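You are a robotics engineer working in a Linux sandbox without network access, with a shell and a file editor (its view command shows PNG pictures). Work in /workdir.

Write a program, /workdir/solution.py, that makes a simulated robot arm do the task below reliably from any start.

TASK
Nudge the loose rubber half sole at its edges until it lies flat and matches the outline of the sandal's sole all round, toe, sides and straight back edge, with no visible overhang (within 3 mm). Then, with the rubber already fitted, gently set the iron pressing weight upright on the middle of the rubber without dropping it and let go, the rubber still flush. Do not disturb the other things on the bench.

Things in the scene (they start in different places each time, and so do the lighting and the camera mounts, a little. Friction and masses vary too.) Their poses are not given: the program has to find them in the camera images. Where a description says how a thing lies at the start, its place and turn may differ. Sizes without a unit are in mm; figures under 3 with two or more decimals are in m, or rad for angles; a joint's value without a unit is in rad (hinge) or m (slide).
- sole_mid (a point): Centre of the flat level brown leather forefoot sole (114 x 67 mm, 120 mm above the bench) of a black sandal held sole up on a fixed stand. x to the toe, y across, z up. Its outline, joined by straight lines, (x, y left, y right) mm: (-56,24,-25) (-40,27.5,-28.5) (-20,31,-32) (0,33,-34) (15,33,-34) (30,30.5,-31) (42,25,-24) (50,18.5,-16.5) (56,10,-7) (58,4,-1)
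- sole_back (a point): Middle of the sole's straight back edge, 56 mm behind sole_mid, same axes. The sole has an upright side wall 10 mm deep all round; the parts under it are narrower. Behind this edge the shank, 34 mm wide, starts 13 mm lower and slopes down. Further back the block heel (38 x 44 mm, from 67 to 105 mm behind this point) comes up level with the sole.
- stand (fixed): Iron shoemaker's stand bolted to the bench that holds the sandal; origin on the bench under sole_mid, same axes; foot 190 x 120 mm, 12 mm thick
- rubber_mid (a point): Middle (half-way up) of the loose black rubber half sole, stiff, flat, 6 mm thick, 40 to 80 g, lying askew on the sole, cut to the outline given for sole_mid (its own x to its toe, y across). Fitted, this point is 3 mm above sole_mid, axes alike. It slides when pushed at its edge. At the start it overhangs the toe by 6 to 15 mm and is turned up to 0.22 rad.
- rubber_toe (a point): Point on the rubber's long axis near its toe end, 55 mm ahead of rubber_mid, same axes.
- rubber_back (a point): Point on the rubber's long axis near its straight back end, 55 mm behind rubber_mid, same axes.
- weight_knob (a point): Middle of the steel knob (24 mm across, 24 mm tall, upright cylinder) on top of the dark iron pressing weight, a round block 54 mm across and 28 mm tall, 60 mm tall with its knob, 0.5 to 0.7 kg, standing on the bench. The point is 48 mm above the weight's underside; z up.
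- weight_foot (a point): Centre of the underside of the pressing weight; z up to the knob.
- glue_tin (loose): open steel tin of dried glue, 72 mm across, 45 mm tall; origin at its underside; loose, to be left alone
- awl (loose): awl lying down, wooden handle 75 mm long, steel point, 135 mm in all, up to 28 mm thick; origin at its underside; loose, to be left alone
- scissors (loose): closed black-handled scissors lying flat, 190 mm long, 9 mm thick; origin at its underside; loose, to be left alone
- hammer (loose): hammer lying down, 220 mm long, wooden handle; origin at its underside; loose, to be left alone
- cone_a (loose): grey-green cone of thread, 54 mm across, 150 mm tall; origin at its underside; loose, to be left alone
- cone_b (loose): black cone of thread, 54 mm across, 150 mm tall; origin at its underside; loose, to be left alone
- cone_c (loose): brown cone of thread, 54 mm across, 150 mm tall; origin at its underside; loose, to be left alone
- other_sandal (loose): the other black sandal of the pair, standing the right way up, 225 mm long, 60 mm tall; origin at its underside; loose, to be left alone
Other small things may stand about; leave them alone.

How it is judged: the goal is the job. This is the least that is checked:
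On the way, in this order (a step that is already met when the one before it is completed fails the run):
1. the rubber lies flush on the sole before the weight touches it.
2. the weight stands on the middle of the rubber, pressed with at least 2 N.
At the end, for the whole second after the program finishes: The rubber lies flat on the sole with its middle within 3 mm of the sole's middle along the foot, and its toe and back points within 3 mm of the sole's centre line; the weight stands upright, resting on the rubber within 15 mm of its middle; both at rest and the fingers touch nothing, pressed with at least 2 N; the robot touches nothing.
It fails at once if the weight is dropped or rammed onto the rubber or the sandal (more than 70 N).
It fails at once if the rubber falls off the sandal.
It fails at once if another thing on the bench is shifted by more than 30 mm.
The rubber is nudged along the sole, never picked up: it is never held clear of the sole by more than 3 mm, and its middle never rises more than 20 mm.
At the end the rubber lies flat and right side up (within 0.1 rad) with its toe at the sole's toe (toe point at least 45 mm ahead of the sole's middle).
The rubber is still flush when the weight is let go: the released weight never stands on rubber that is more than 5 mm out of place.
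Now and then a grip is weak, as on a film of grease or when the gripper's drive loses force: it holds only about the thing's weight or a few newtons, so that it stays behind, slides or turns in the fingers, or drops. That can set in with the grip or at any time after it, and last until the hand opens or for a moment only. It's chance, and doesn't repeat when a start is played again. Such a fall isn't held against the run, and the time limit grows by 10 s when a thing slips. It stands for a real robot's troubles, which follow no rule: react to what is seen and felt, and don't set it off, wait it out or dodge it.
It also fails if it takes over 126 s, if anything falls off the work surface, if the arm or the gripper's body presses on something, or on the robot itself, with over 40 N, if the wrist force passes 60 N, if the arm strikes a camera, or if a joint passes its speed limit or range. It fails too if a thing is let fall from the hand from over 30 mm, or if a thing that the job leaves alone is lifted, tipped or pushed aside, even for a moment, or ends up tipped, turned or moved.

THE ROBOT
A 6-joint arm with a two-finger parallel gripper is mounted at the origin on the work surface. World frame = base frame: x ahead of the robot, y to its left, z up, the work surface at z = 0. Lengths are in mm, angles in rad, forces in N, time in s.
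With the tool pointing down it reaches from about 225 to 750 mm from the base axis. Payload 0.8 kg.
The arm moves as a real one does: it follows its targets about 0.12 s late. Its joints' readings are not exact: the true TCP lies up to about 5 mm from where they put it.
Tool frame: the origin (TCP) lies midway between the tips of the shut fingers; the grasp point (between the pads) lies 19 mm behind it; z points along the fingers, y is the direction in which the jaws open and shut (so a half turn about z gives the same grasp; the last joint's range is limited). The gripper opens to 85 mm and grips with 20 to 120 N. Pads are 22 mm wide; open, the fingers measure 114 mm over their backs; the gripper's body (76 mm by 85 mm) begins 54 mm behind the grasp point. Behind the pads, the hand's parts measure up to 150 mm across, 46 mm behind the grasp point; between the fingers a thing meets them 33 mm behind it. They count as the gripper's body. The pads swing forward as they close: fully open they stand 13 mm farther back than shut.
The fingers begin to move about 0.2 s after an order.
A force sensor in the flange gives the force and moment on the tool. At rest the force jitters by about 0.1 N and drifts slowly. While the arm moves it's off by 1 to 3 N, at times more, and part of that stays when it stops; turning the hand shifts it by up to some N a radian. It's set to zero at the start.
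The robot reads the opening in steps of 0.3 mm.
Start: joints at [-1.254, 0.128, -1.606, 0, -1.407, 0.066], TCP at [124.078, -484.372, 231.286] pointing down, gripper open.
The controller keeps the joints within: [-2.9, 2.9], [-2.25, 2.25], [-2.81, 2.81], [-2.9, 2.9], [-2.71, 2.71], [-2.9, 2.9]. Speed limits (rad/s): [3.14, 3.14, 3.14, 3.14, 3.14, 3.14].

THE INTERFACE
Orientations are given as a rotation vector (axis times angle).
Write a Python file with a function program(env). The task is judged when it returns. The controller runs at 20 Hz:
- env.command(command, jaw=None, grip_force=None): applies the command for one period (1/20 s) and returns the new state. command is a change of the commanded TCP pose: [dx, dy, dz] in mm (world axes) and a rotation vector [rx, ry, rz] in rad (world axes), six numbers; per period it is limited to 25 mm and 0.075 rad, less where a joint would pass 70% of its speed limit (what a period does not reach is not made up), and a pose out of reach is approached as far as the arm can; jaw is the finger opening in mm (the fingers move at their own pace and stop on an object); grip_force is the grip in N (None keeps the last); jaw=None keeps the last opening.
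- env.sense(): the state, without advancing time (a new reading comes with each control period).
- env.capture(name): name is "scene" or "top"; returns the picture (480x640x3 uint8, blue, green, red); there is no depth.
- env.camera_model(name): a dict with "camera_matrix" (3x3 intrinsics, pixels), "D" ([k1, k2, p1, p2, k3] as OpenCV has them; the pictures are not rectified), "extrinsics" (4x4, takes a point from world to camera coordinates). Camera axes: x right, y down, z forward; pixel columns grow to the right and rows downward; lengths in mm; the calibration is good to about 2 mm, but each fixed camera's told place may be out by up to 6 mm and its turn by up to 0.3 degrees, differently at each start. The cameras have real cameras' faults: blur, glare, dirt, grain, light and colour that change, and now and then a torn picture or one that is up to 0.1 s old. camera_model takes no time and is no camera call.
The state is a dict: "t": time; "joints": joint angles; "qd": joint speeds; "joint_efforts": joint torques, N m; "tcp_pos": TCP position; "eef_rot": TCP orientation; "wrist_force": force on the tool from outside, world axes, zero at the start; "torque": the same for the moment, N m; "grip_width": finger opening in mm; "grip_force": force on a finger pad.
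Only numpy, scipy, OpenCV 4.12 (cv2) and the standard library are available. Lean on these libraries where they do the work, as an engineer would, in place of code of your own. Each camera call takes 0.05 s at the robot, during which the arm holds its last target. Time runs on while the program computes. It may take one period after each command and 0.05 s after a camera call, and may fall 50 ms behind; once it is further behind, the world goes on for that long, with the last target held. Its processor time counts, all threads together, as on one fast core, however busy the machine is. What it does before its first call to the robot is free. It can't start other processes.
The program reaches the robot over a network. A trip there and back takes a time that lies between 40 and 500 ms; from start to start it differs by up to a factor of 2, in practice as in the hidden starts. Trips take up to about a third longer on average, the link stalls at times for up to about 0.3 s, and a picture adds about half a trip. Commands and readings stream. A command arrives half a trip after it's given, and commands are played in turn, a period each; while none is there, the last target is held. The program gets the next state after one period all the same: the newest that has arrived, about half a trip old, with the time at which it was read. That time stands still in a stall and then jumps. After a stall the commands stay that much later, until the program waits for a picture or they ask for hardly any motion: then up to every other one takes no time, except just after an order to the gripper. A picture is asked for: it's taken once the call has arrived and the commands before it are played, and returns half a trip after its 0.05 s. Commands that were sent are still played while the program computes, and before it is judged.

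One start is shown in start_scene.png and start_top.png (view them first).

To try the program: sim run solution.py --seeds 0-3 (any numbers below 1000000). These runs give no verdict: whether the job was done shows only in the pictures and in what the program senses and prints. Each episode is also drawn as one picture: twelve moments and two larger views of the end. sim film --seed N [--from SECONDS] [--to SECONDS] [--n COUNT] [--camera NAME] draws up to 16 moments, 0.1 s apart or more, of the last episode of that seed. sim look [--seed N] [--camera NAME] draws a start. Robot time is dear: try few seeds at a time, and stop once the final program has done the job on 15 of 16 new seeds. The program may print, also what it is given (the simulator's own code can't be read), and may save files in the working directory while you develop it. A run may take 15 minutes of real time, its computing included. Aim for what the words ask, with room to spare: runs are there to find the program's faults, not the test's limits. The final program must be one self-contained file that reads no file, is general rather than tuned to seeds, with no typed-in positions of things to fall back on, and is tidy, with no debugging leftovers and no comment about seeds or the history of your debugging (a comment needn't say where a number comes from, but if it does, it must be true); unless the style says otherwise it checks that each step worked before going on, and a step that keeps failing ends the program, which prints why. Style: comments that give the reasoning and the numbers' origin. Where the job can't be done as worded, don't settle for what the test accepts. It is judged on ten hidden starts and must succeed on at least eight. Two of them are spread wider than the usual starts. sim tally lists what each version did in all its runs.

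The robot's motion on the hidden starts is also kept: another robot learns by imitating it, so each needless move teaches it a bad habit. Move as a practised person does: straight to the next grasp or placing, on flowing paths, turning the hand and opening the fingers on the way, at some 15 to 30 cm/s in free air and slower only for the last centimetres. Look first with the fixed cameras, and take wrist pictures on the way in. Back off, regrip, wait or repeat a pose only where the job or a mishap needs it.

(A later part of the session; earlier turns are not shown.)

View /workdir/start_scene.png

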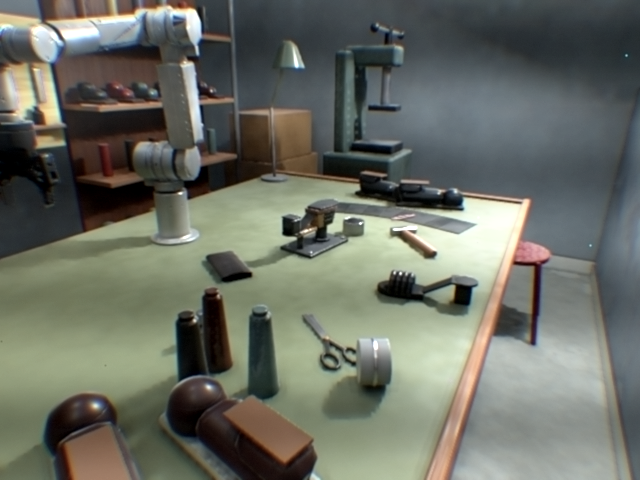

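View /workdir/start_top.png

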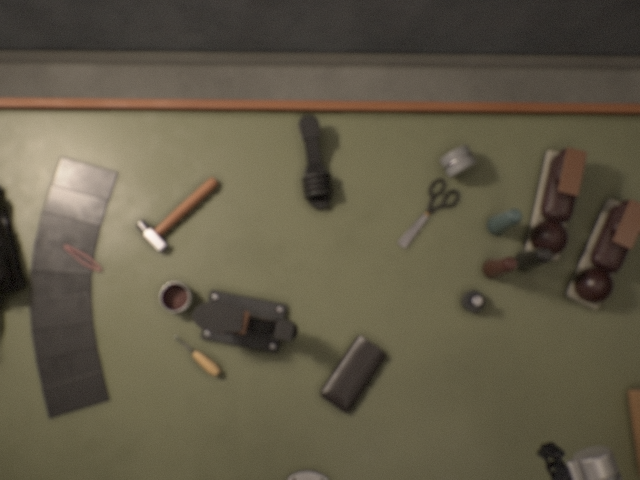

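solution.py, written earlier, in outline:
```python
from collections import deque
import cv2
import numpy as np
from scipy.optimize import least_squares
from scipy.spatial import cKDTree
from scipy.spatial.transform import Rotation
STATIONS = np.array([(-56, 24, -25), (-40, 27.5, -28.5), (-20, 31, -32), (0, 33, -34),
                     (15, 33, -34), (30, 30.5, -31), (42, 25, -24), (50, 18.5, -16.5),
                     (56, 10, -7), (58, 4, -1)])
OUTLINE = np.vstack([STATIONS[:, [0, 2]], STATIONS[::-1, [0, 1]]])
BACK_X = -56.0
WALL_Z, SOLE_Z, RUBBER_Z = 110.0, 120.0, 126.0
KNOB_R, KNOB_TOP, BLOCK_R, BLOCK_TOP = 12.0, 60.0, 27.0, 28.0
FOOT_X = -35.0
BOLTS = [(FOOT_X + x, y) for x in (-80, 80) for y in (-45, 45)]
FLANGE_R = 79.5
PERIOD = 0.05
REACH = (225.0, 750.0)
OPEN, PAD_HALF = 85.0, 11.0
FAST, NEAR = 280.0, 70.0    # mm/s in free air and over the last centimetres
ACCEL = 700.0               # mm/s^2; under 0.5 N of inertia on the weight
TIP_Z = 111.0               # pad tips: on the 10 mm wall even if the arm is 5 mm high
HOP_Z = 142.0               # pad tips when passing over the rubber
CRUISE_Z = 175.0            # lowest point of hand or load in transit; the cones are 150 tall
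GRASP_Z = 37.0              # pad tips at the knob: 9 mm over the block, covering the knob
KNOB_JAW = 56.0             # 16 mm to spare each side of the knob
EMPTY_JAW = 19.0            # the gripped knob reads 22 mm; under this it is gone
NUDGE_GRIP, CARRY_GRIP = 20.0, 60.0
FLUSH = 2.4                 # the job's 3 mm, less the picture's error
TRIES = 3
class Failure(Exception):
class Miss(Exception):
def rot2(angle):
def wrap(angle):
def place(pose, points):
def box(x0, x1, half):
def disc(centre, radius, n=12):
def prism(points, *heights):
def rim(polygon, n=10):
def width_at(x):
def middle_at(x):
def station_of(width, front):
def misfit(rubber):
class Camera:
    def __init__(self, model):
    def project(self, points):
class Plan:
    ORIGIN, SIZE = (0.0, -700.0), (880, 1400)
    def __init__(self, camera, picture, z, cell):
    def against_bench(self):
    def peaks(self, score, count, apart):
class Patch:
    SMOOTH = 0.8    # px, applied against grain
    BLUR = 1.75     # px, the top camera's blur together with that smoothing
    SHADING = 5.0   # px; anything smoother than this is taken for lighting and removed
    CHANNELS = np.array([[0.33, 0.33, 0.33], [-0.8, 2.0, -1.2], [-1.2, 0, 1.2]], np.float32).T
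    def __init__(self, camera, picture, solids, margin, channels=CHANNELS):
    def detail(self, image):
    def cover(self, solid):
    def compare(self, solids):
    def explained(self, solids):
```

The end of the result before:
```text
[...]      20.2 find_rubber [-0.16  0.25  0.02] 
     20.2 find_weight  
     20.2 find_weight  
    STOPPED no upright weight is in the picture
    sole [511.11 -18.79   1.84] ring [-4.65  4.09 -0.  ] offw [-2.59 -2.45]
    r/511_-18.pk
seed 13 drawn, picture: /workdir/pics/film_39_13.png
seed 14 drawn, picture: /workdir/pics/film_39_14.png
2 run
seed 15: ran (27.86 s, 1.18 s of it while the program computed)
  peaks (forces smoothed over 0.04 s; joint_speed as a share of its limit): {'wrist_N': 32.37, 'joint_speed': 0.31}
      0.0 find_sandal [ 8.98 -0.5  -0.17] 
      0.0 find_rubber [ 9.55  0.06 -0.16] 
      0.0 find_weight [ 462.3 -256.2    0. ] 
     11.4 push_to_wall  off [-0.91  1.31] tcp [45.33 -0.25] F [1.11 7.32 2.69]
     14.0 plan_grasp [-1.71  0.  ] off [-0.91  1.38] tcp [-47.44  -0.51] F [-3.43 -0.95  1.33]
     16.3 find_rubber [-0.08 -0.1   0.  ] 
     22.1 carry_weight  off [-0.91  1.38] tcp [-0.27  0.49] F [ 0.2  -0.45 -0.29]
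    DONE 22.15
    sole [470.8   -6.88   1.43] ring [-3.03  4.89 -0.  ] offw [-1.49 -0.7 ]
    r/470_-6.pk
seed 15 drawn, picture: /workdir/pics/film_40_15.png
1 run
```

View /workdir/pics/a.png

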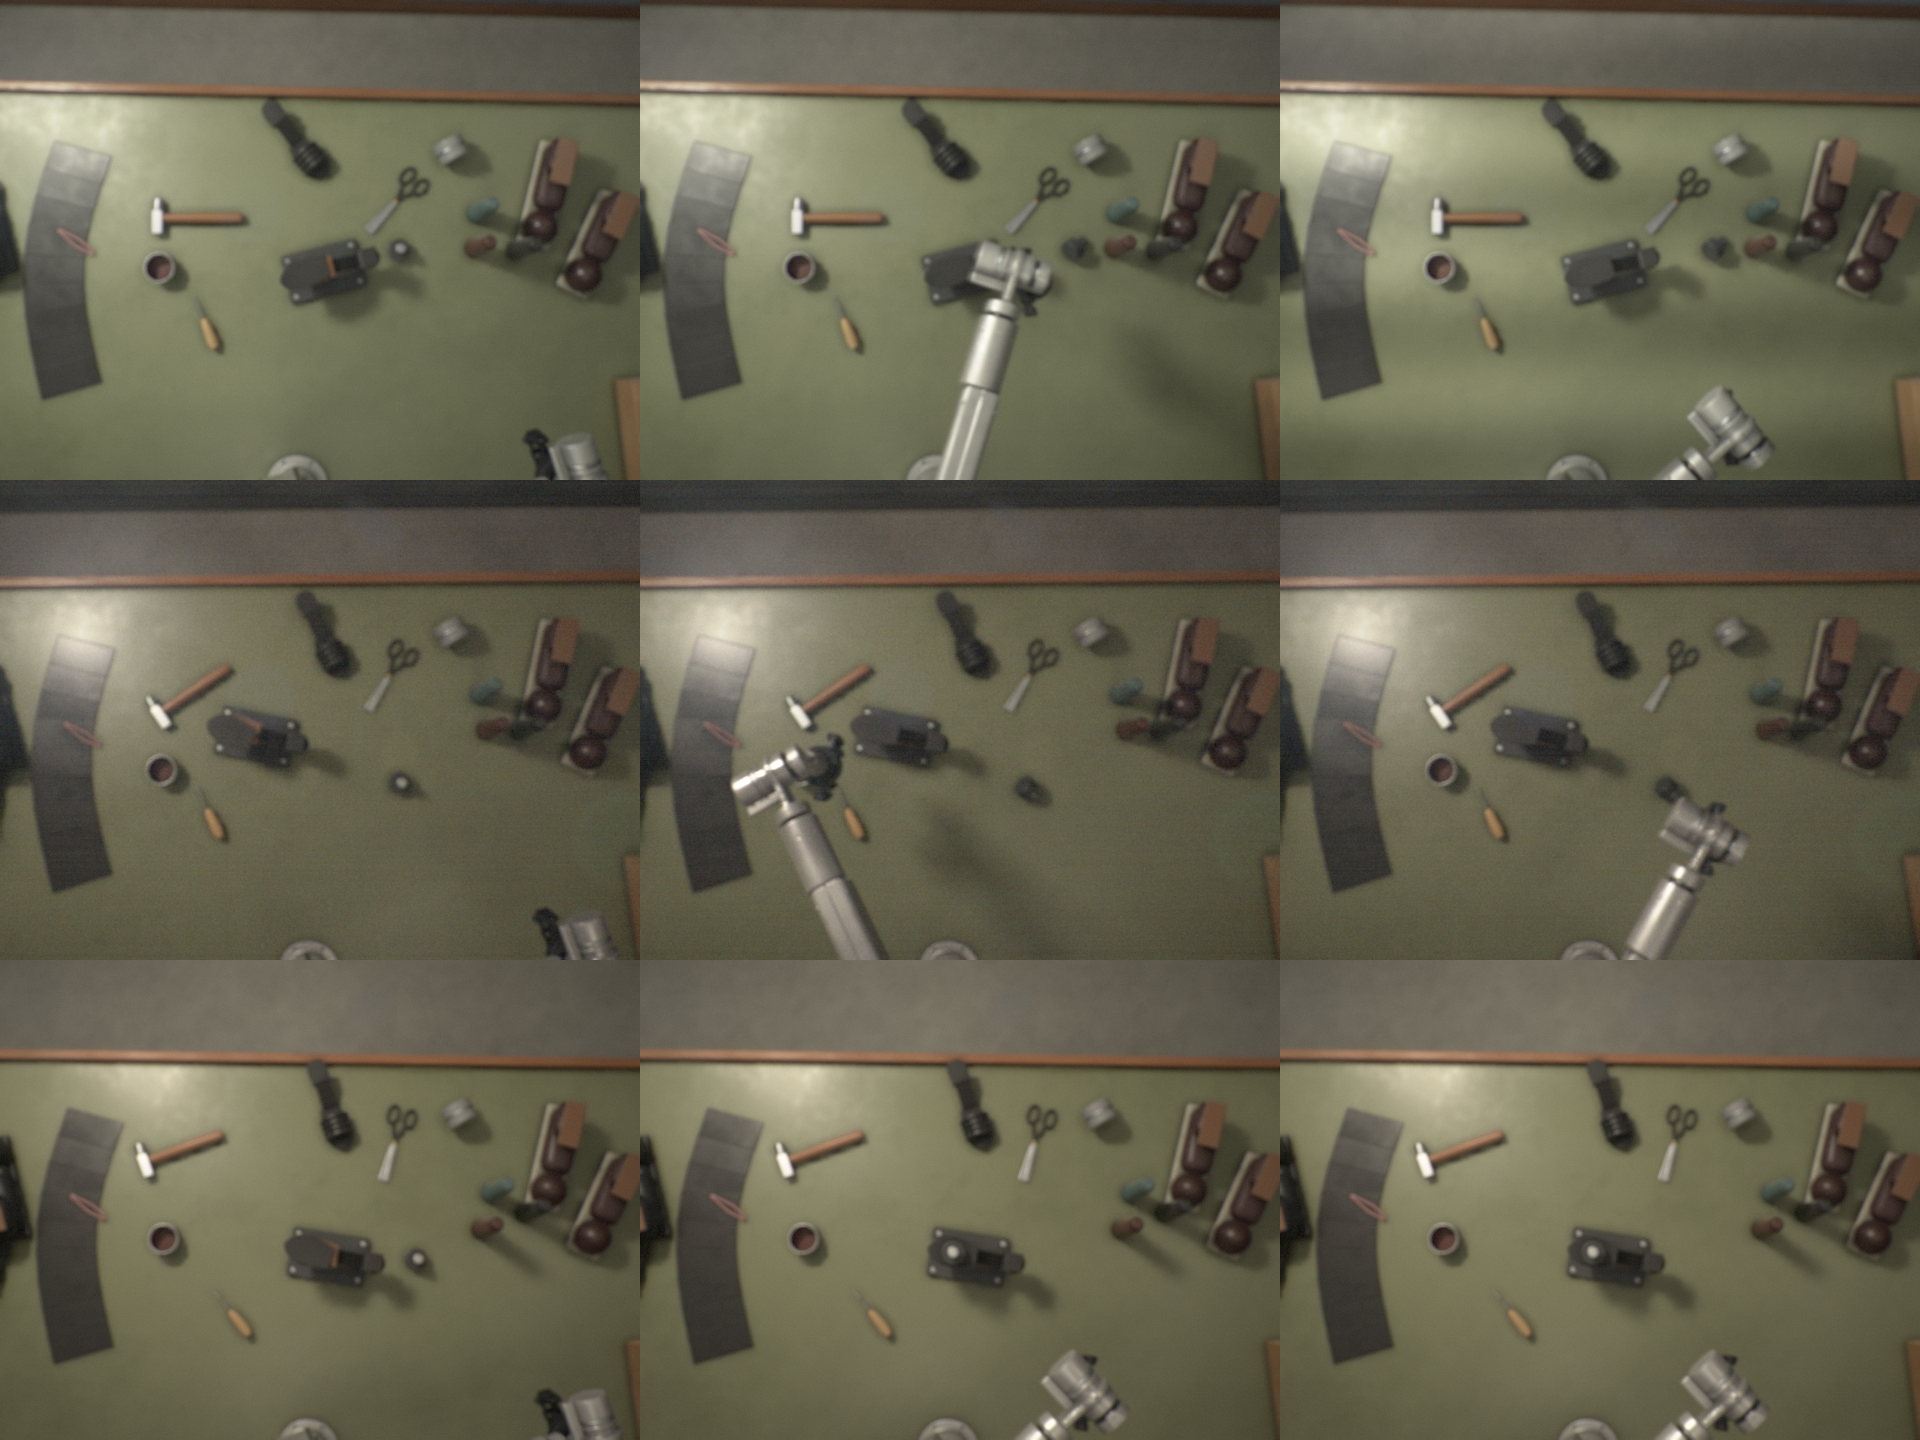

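```bash
cd /workdir; cat > fl.py <<'E'
import pickle,sys
from solution import *
def fallen_solids(pose):
    def cyl(r,a,b):
        y,z=disc((0,BLOCK_R),r,16).T
        return np.vstack([np.c_[place(pose,np.c_[np.full(16,x),y]),z] for x in(a,b)])
    return [[cyl(BLOCK_R,-14,14)],[cyl(KNOB_R,22,46)]]
R=[]
for f in sys.argv[1:]:
  so,off,L,P,sc,sc2,cv,sm,col=pickle.load(open(f,'rb'));cam=Camera.__new__(Camera);cam.__dict__=cv;row=[]
  for pic in(P[2],P[-1],P[0]):
    pic=pic.astype(np.float32);plan=Plan(cam,pic,BLOCK_R,4.);light=np.log(plan.image.mean(2)+8)
    spots=cv2.GaussianBlur(light,(0,0),9)-cv2.GaussianBlur(light,(0,0),4);T=[]
    for i in plan.peaks(spots,20,30):
        pa=Patch(cam,pic,weight_solids(plan.xy[i]),12)
        for a in np.arange(8)*np.pi/4:
            p=np.r_[plan.xy[i]-rot2(a)@(5,0),a];T.append((pa.explained(fallen_solids(p)),p,pa))
    T.sort(key=lambda t:-t[0]);U=[]
    for _,p,pa in T[:8]:
        pa.weight=np.ones_like(pa.weight);p=pa.fit(fallen_solids,p,(.5,.5,.02),2);U.append((pa.explained(fallen_solids(p)),p,pa.compare(fallen_solids(p))[1][:,0]))
    U.sort(key=lambda t:-t[0]);print(f,[(round(u[0],2),u[1].round(1).tolist(),u[2].round().tolist()) for u in U[:5]])
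    p=U[0][1];c=cam.project((*p[:2],27)).astype(int);a=pic[c[1]-25:c[1]+25,c[0]-25:c[0]+25];a=cv2.resize((a/a.max()*255).astype(np.uint8),(500,500),interpolation=cv2.INTER_CUBIC)
    for l in fallen_solids(p):cv2.polylines(a,[cv2.convexHull(((cam.project(l[0])-c+25.5)*10).astype(np.int32))],True,(0,0,255))
    row.append(a)
  R.append(np.hstack(row))
cv2.imwrite('pics/a.png',np.vstack(R))
E
python3 fl.py r/577_161.pk r/511_-18.pk
```

View /workdir/pics/a.png

```text
r/577_161.pk [(0.33, [575.7, -439.1, 5.2], [-25.0, -15.0]), (0.31, [576.1, -437.5, 5.0], [-26.0, -15.0]), (0.28, [330.6, 189.5, 1.1], [-4.0, 36.0]), (0.23, [225.2, 593.7, 4.7], [-27.0, -25.0]), (0.23, [256.3, 495.1, 2.2], [-26.0, -24.0])]
r/577_161.pk [(0.4, [490.7, 360.9, 4.6], [-65.0, 5.0]), (0.39, [492.4, 360.7, 4.1], [-65.0, 15.0]), (0.38, [492.0, 360.4, 1.0], [-64.0, 2.0]), (0.35, [490.4, 360.1, 1.5], [-63.0, -3.0]), (0.3, [575.0, -439.4, 5.3], [-26.0, -17.0])]
r/577_161.pk [(0.54, [427.4, -252.3, 0.7], [-15.0, 83.0]), (0.41, [490.7, 360.9, 4.6], [-65.0, 4.0]), (0.4, [492.4, 360.5, 4.2], [-65.0, 14.0]), (0.37, [492.3, 360.3, 1.0], [-64.0, 2.0]), (0.36, [490.4, 360.2, 1.5], [-64.0, -3.0])]
r/511_-18.pk [(0.46, [522.2, 353.2, 4.2], [-69.0, 13.0]), (0.45, [520.6, 353.5, 4.5], [-70.0, 13.0]), (0.4, [522.0, 352.5, 1.1], [-69.0, 1.0]), (0.38, [520.3, 353.0, 1.4], [-70.0, 0.0]), (0.37, [581.4, -421.5, 5.2], [-24.0, -24.0])]
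r/511_-18.pk [(0.46, [522.2, 353.2, 4.2], [-70.0, 13.0]), (0.45, [520.5, 353.6, 4.5], [-71.0, 13.0]), (0.4, [522.1, 352.4, 1.0], [-69.0, 1.0]), (0.38, [520.3, 353.1, 1.4], [-70.0, -0.0]), (0.33, [581.6, -423.0, 5.2], [-20.0, -23.0])]
r/511_-18.pk [(0.46, [522.2, 353.0, 4.2], [-70.0, 13.0]), (0.45, [555.2, -261.1, 0.8], [-13.0, 69.0]), (0.45, [520.6, 353.4, 4.5], [-71.0, 13.0]), (0.41, [521.9, 352.5, 1.1], [-69.0, 1.0]), (0.39, [581.2, -419.7, 5.2], [-23.0, -19.0])]
```

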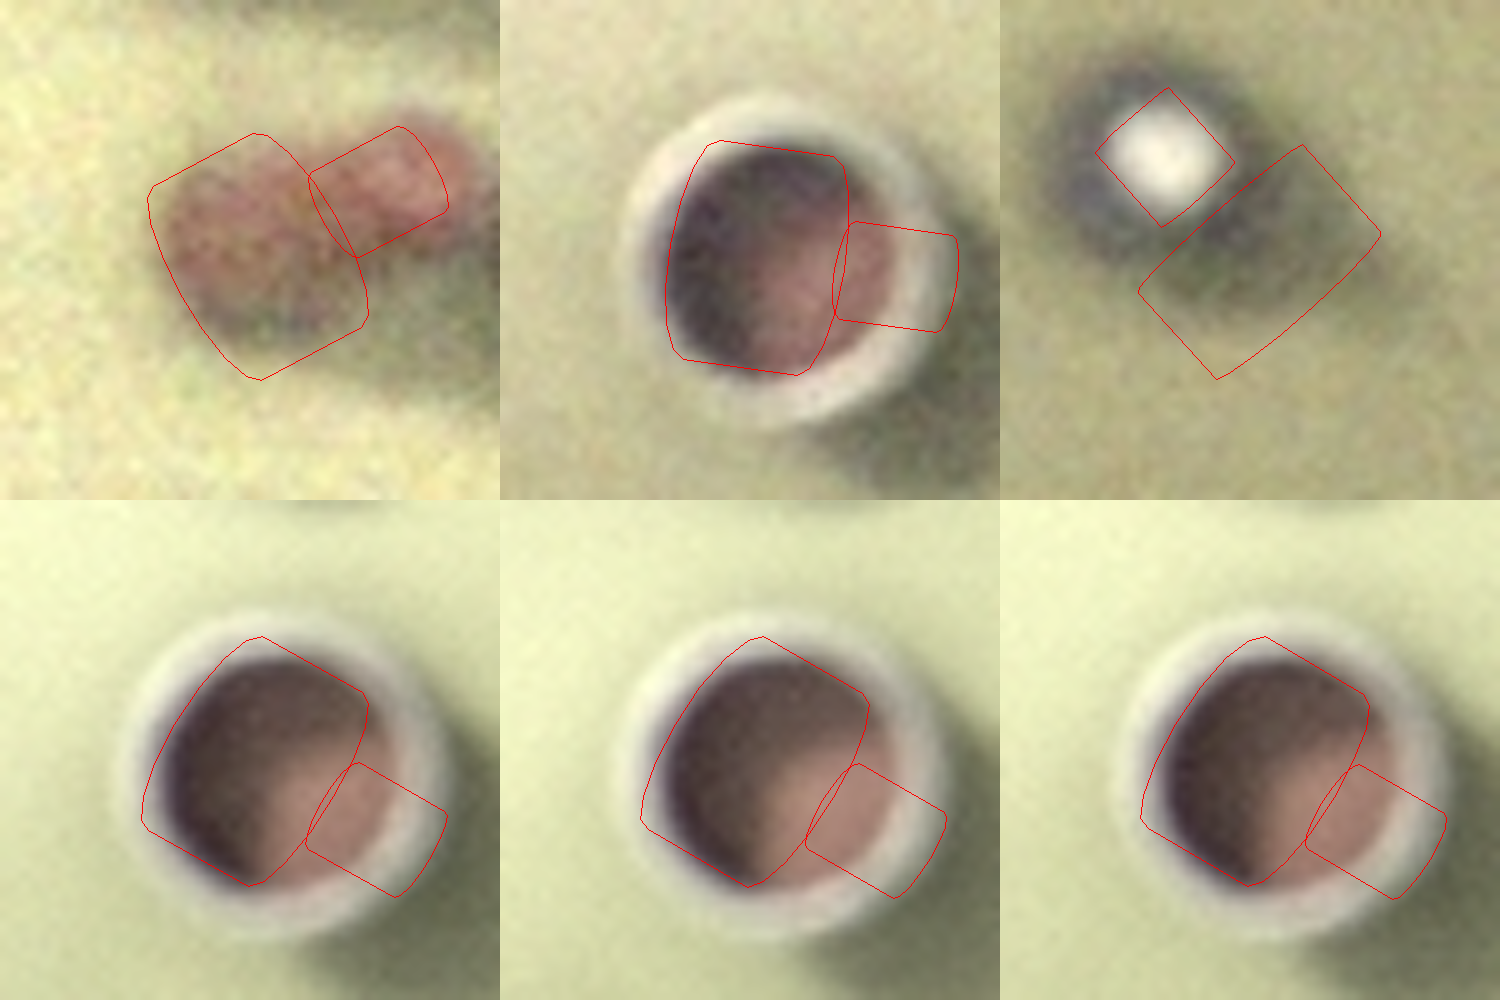

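```bash
cd /workdir; python3 - <<'E'
import pickle
from solution import *
R=[]
for f,c in(('r/577_161.pk',(388,309)),('r/511_-18.pk',(436,248))):
  so,off,L,P,sc,sc2,cv,sm,col=pickle.load(open(f,'rb'));cam=Camera.__new__(Camera);cam.__dict__=cv
  d=cam.R.T@np.linalg.inv(cam.K)@[*c,1];o=-cam.R.T@cam.t;w=o+d*(27-o[2])/d[2];print(w);s=Camera(sm).project(w).astype(int);row=[]
  for p,q in((P[2],c),(P[-1],c),(sc,s),(sc2,s)):
    a=p[q[1]-25:q[1]+25,q[0]-25:q[0]+25].astype(float);row.append(cv2.resize((a/a.max()*255).astype(np.uint8),(450,450),interpolation=cv2.INTER_CUBIC))
  R.append(np.hstack(row))
cv2.imwrite('pics/a.png',np.vstack(R))
E
```

View /workdir/pics/a.png

```text
[ 437.02175627 -197.99499916   27.        ]
[ 581.2809971  -325.93857844   27.        ]
```

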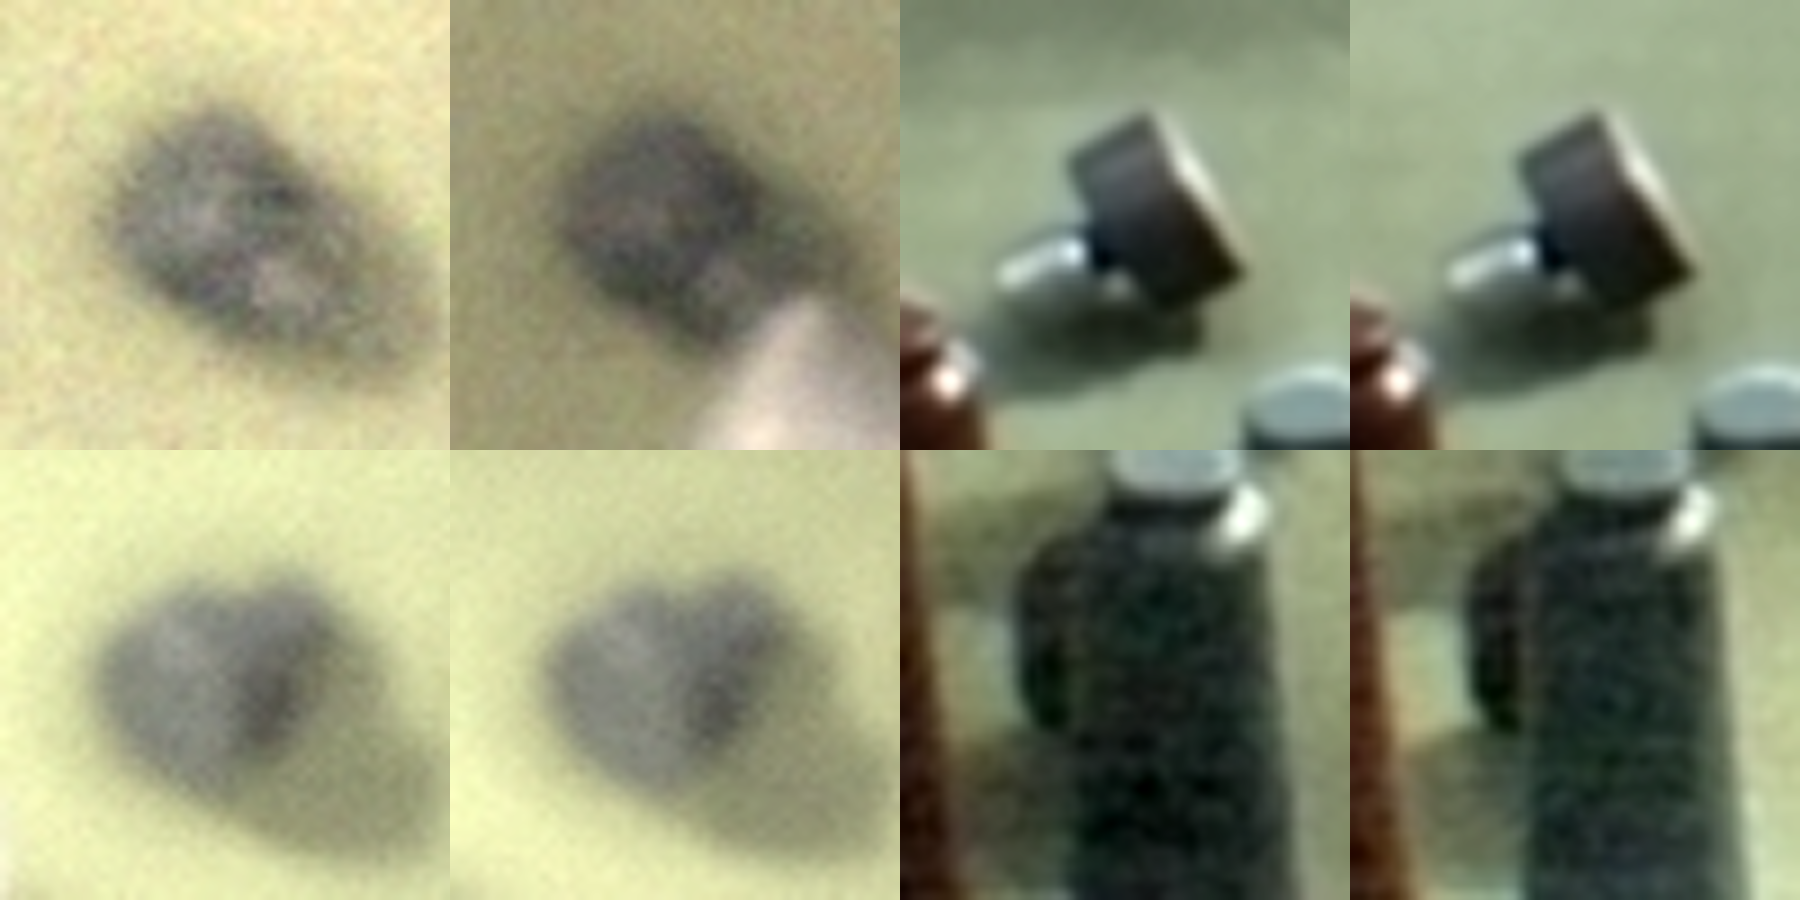

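```bash
cd /workdir; cat > fl.py <<'E'
import pickle,sys
from solution import *
SLUMP=np.arctan2(15,32)
def fallen_solids(pose):
    def cyl(r,a,b):
        h=prism(disc((0,0),r,16),a-48,b-48)
        p=Rotation.from_euler('y',np.pi/2+SLUMP).apply(h)
        return np.c_[place(pose,p[:,:2]),p[:,2]+12*(np.cos(SLUMP)+np.sin(SLUMP))]
    return [[cyl(KNOB_R,36,60)],[cyl(BLOCK_R,0,28)]]
R=[]
for f in sys.argv[1:]:
  so,off,L,P,sc,sc2,cv,sm,col=pickle.load(open(f,'rb'));cam=Camera.__new__(Camera);cam.__dict__=cv;row=[]
  for pic,hue in((P[2],0),(P[2],1),(P[-1],0),(P[-1],1)):
    pic=pic.astype(np.float32);plan=Plan(cam,pic,BLOCK_R,4.);light=np.log(plan.image.mean(2)+8)-np.log(Plan(cam,P[0].astype(np.float32),BLOCK_R,4.).image.mean(2)+8)
    spots=cv2.GaussianBlur(light,(0,0),12)-cv2.GaussianBlur(light,(0,0),4);T=[]
    if hue:pic=(pic+5)/(pic.mean(2,keepdims=True)+5)**.8
    for i in plan.peaks(spots,6,30):
        pa=Patch(cam,pic,weight_solids(plan.xy[i]),14)
        for a in np.arange(8)*np.pi/4:
            p=np.r_[plan.xy[i]+rot2(a)@(25,0),a];p=pa.fit(fallen_solids,p,(1,1,.04),1);pa.weight=np.ones_like(pa.weight);T.append((pa.explained(fallen_solids(p)),p,pa))
    T.sort(key=lambda t:-t[0]);U=[]
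    for _,p,pa in T[:8]:
        pa.weight=np.ones_like(pa.weight);p=pa.fit(fallen_solids,p,(.5,.5,.02),2);U.append((pa.explained(fallen_solids(p)),p,pa.compare(fallen_solids(p))[1][:,0]))
    U.sort(key=lambda t:-t[0]);print(f,[(round(u[0],2),u[1].round(1).tolist()) for u in U[:8]])
    p=U[0][1];c=cam.project((*p[:2],27)).astype(int);a=pic[c[1]-25:c[1]+25,c[0]-25:c[0]+25];a=cv2.resize((a/a.max()*255).astype(np.uint8),(500,500),interpolation=cv2.INTER_CUBIC)
    for l in fallen_solids(p):cv2.polylines(a,[cv2.convexHull(((cam.project(l[0])-c+25.5)*10).astype(np.int32))],True,(0,0,255))
    row.append(a)
  R.append(np.hstack(row))
cv2.imwrite('pics/a.png',np.vstack(R))
E
python3 fl.py r/577_161.pk r/511_-18.pk
```

View /workdir/pics/a.png

```text
r/577_161.pk [(0.4, [420.4, -214.0, 4.0]), (0.38, [438.6, -220.9, 4.6]), (0.33, [458.0, -169.7, 0.9]), (0.29, [446.3, -160.7, 1.4]), (0.27, [411.8, -178.3, 2.7]), (0.27, [412.0, -179.2, 2.7]), (0.23, [460.0, -193.9, 0.3]), (0.17, [474.2, 433.3, 5.8])]
r/577_161.pk [(0.39, [420.7, -218.1, 4.0]), (0.33, [461.6, -215.7, 5.6]), (0.33, [466.4, -207.1, 5.9]), (0.32, [410.4, -181.8, 2.7]), (0.32, [410.3, -182.0, 2.7]), (0.32, [458.4, -168.9, 0.9]), (0.28, [426.0, -166.6, 2.0]), (0.25, [461.9, -197.2, 0.0])]
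r/577_161.pk [(0.34, [414.7, -204.4, 3.6]), (0.34, [412.9, -204.4, 3.5]), (0.29, [433.5, -223.7, 4.5]), (0.28, [455.9, -191.0, 0.5]), (0.27, [448.7, -182.9, 0.9]), (0.19, [280.1, -270.9, 0.9]), (0.19, [410.6, -180.0, 2.6]), (0.19, [266.1, -261.5, 1.2])]
r/577_161.pk [(0.32, [419.6, -215.1, 4.0]), (0.3, [415.9, -208.9, 3.7]), (0.29, [440.2, -222.5, 4.7]), (0.26, [413.9, -177.9, 2.6]), (0.25, [432.0, -162.7, 1.8]), (0.25, [443.4, -163.4, 1.4]), (0.18, [456.0, -194.5, 0.3]), (0.17, [379.7, -280.1, 1.4])]
r/511_-18.pk [(0.48, [594.5, -342.0, 5.3]), (0.48, [595.5, -341.1, 5.4]), (0.33, [553.7, -333.0, 3.7]), (0.31, [555.6, -336.5, 3.9]), (0.28, [608.8, -309.5, 0.2]), (0.23, [586.0, -298.7, 1.3]), (0.23, [582.6, -299.0, 1.5]), (0.14, [567.7, -313.7, 2.4])]
r/511_-18.pk [(0.66, [597.0, -341.9, 5.4]), (0.55, [552.2, -330.7, 3.5]), (0.54, [552.4, -331.5, 3.6]), (0.53, [609.7, -311.5, 0.2]), (0.51, [584.2, -349.4, 4.9]), (0.43, [587.6, -294.5, 1.3]), (0.4, [584.0, -294.3, 1.4]), (0.29, [561.6, -315.2, 2.8])]
r/511_-18.pk [(0.47, [595.2, -341.4, 5.3]), (0.46, [595.8, -340.9, 5.4]), (0.33, [553.9, -334.5, 3.7]), (0.32, [555.0, -336.0, 3.8]), (0.23, [581.6, -299.2, 1.5]), (0.18, [70.2, -249.4, 4.4]), (0.17, [61.0, -362.1, 2.7]), (0.16, [61.8, -359.6, 2.6])]
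r/511_-18.pk [(0.71, [597.1, -341.9, 5.4]), (0.56, [610.4, -315.6, 0.1]), (0.55, [562.8, -343.5, 4.1]), (0.55, [606.9, -333.1, 5.8]), (0.53, [556.5, -337.9, 3.8]), (0.44, [588.7, -295.5, 1.2]), (0.42, [584.1, -294.1, 1.4]), (0.16, [564.8, -316.4, 2.5])]
```

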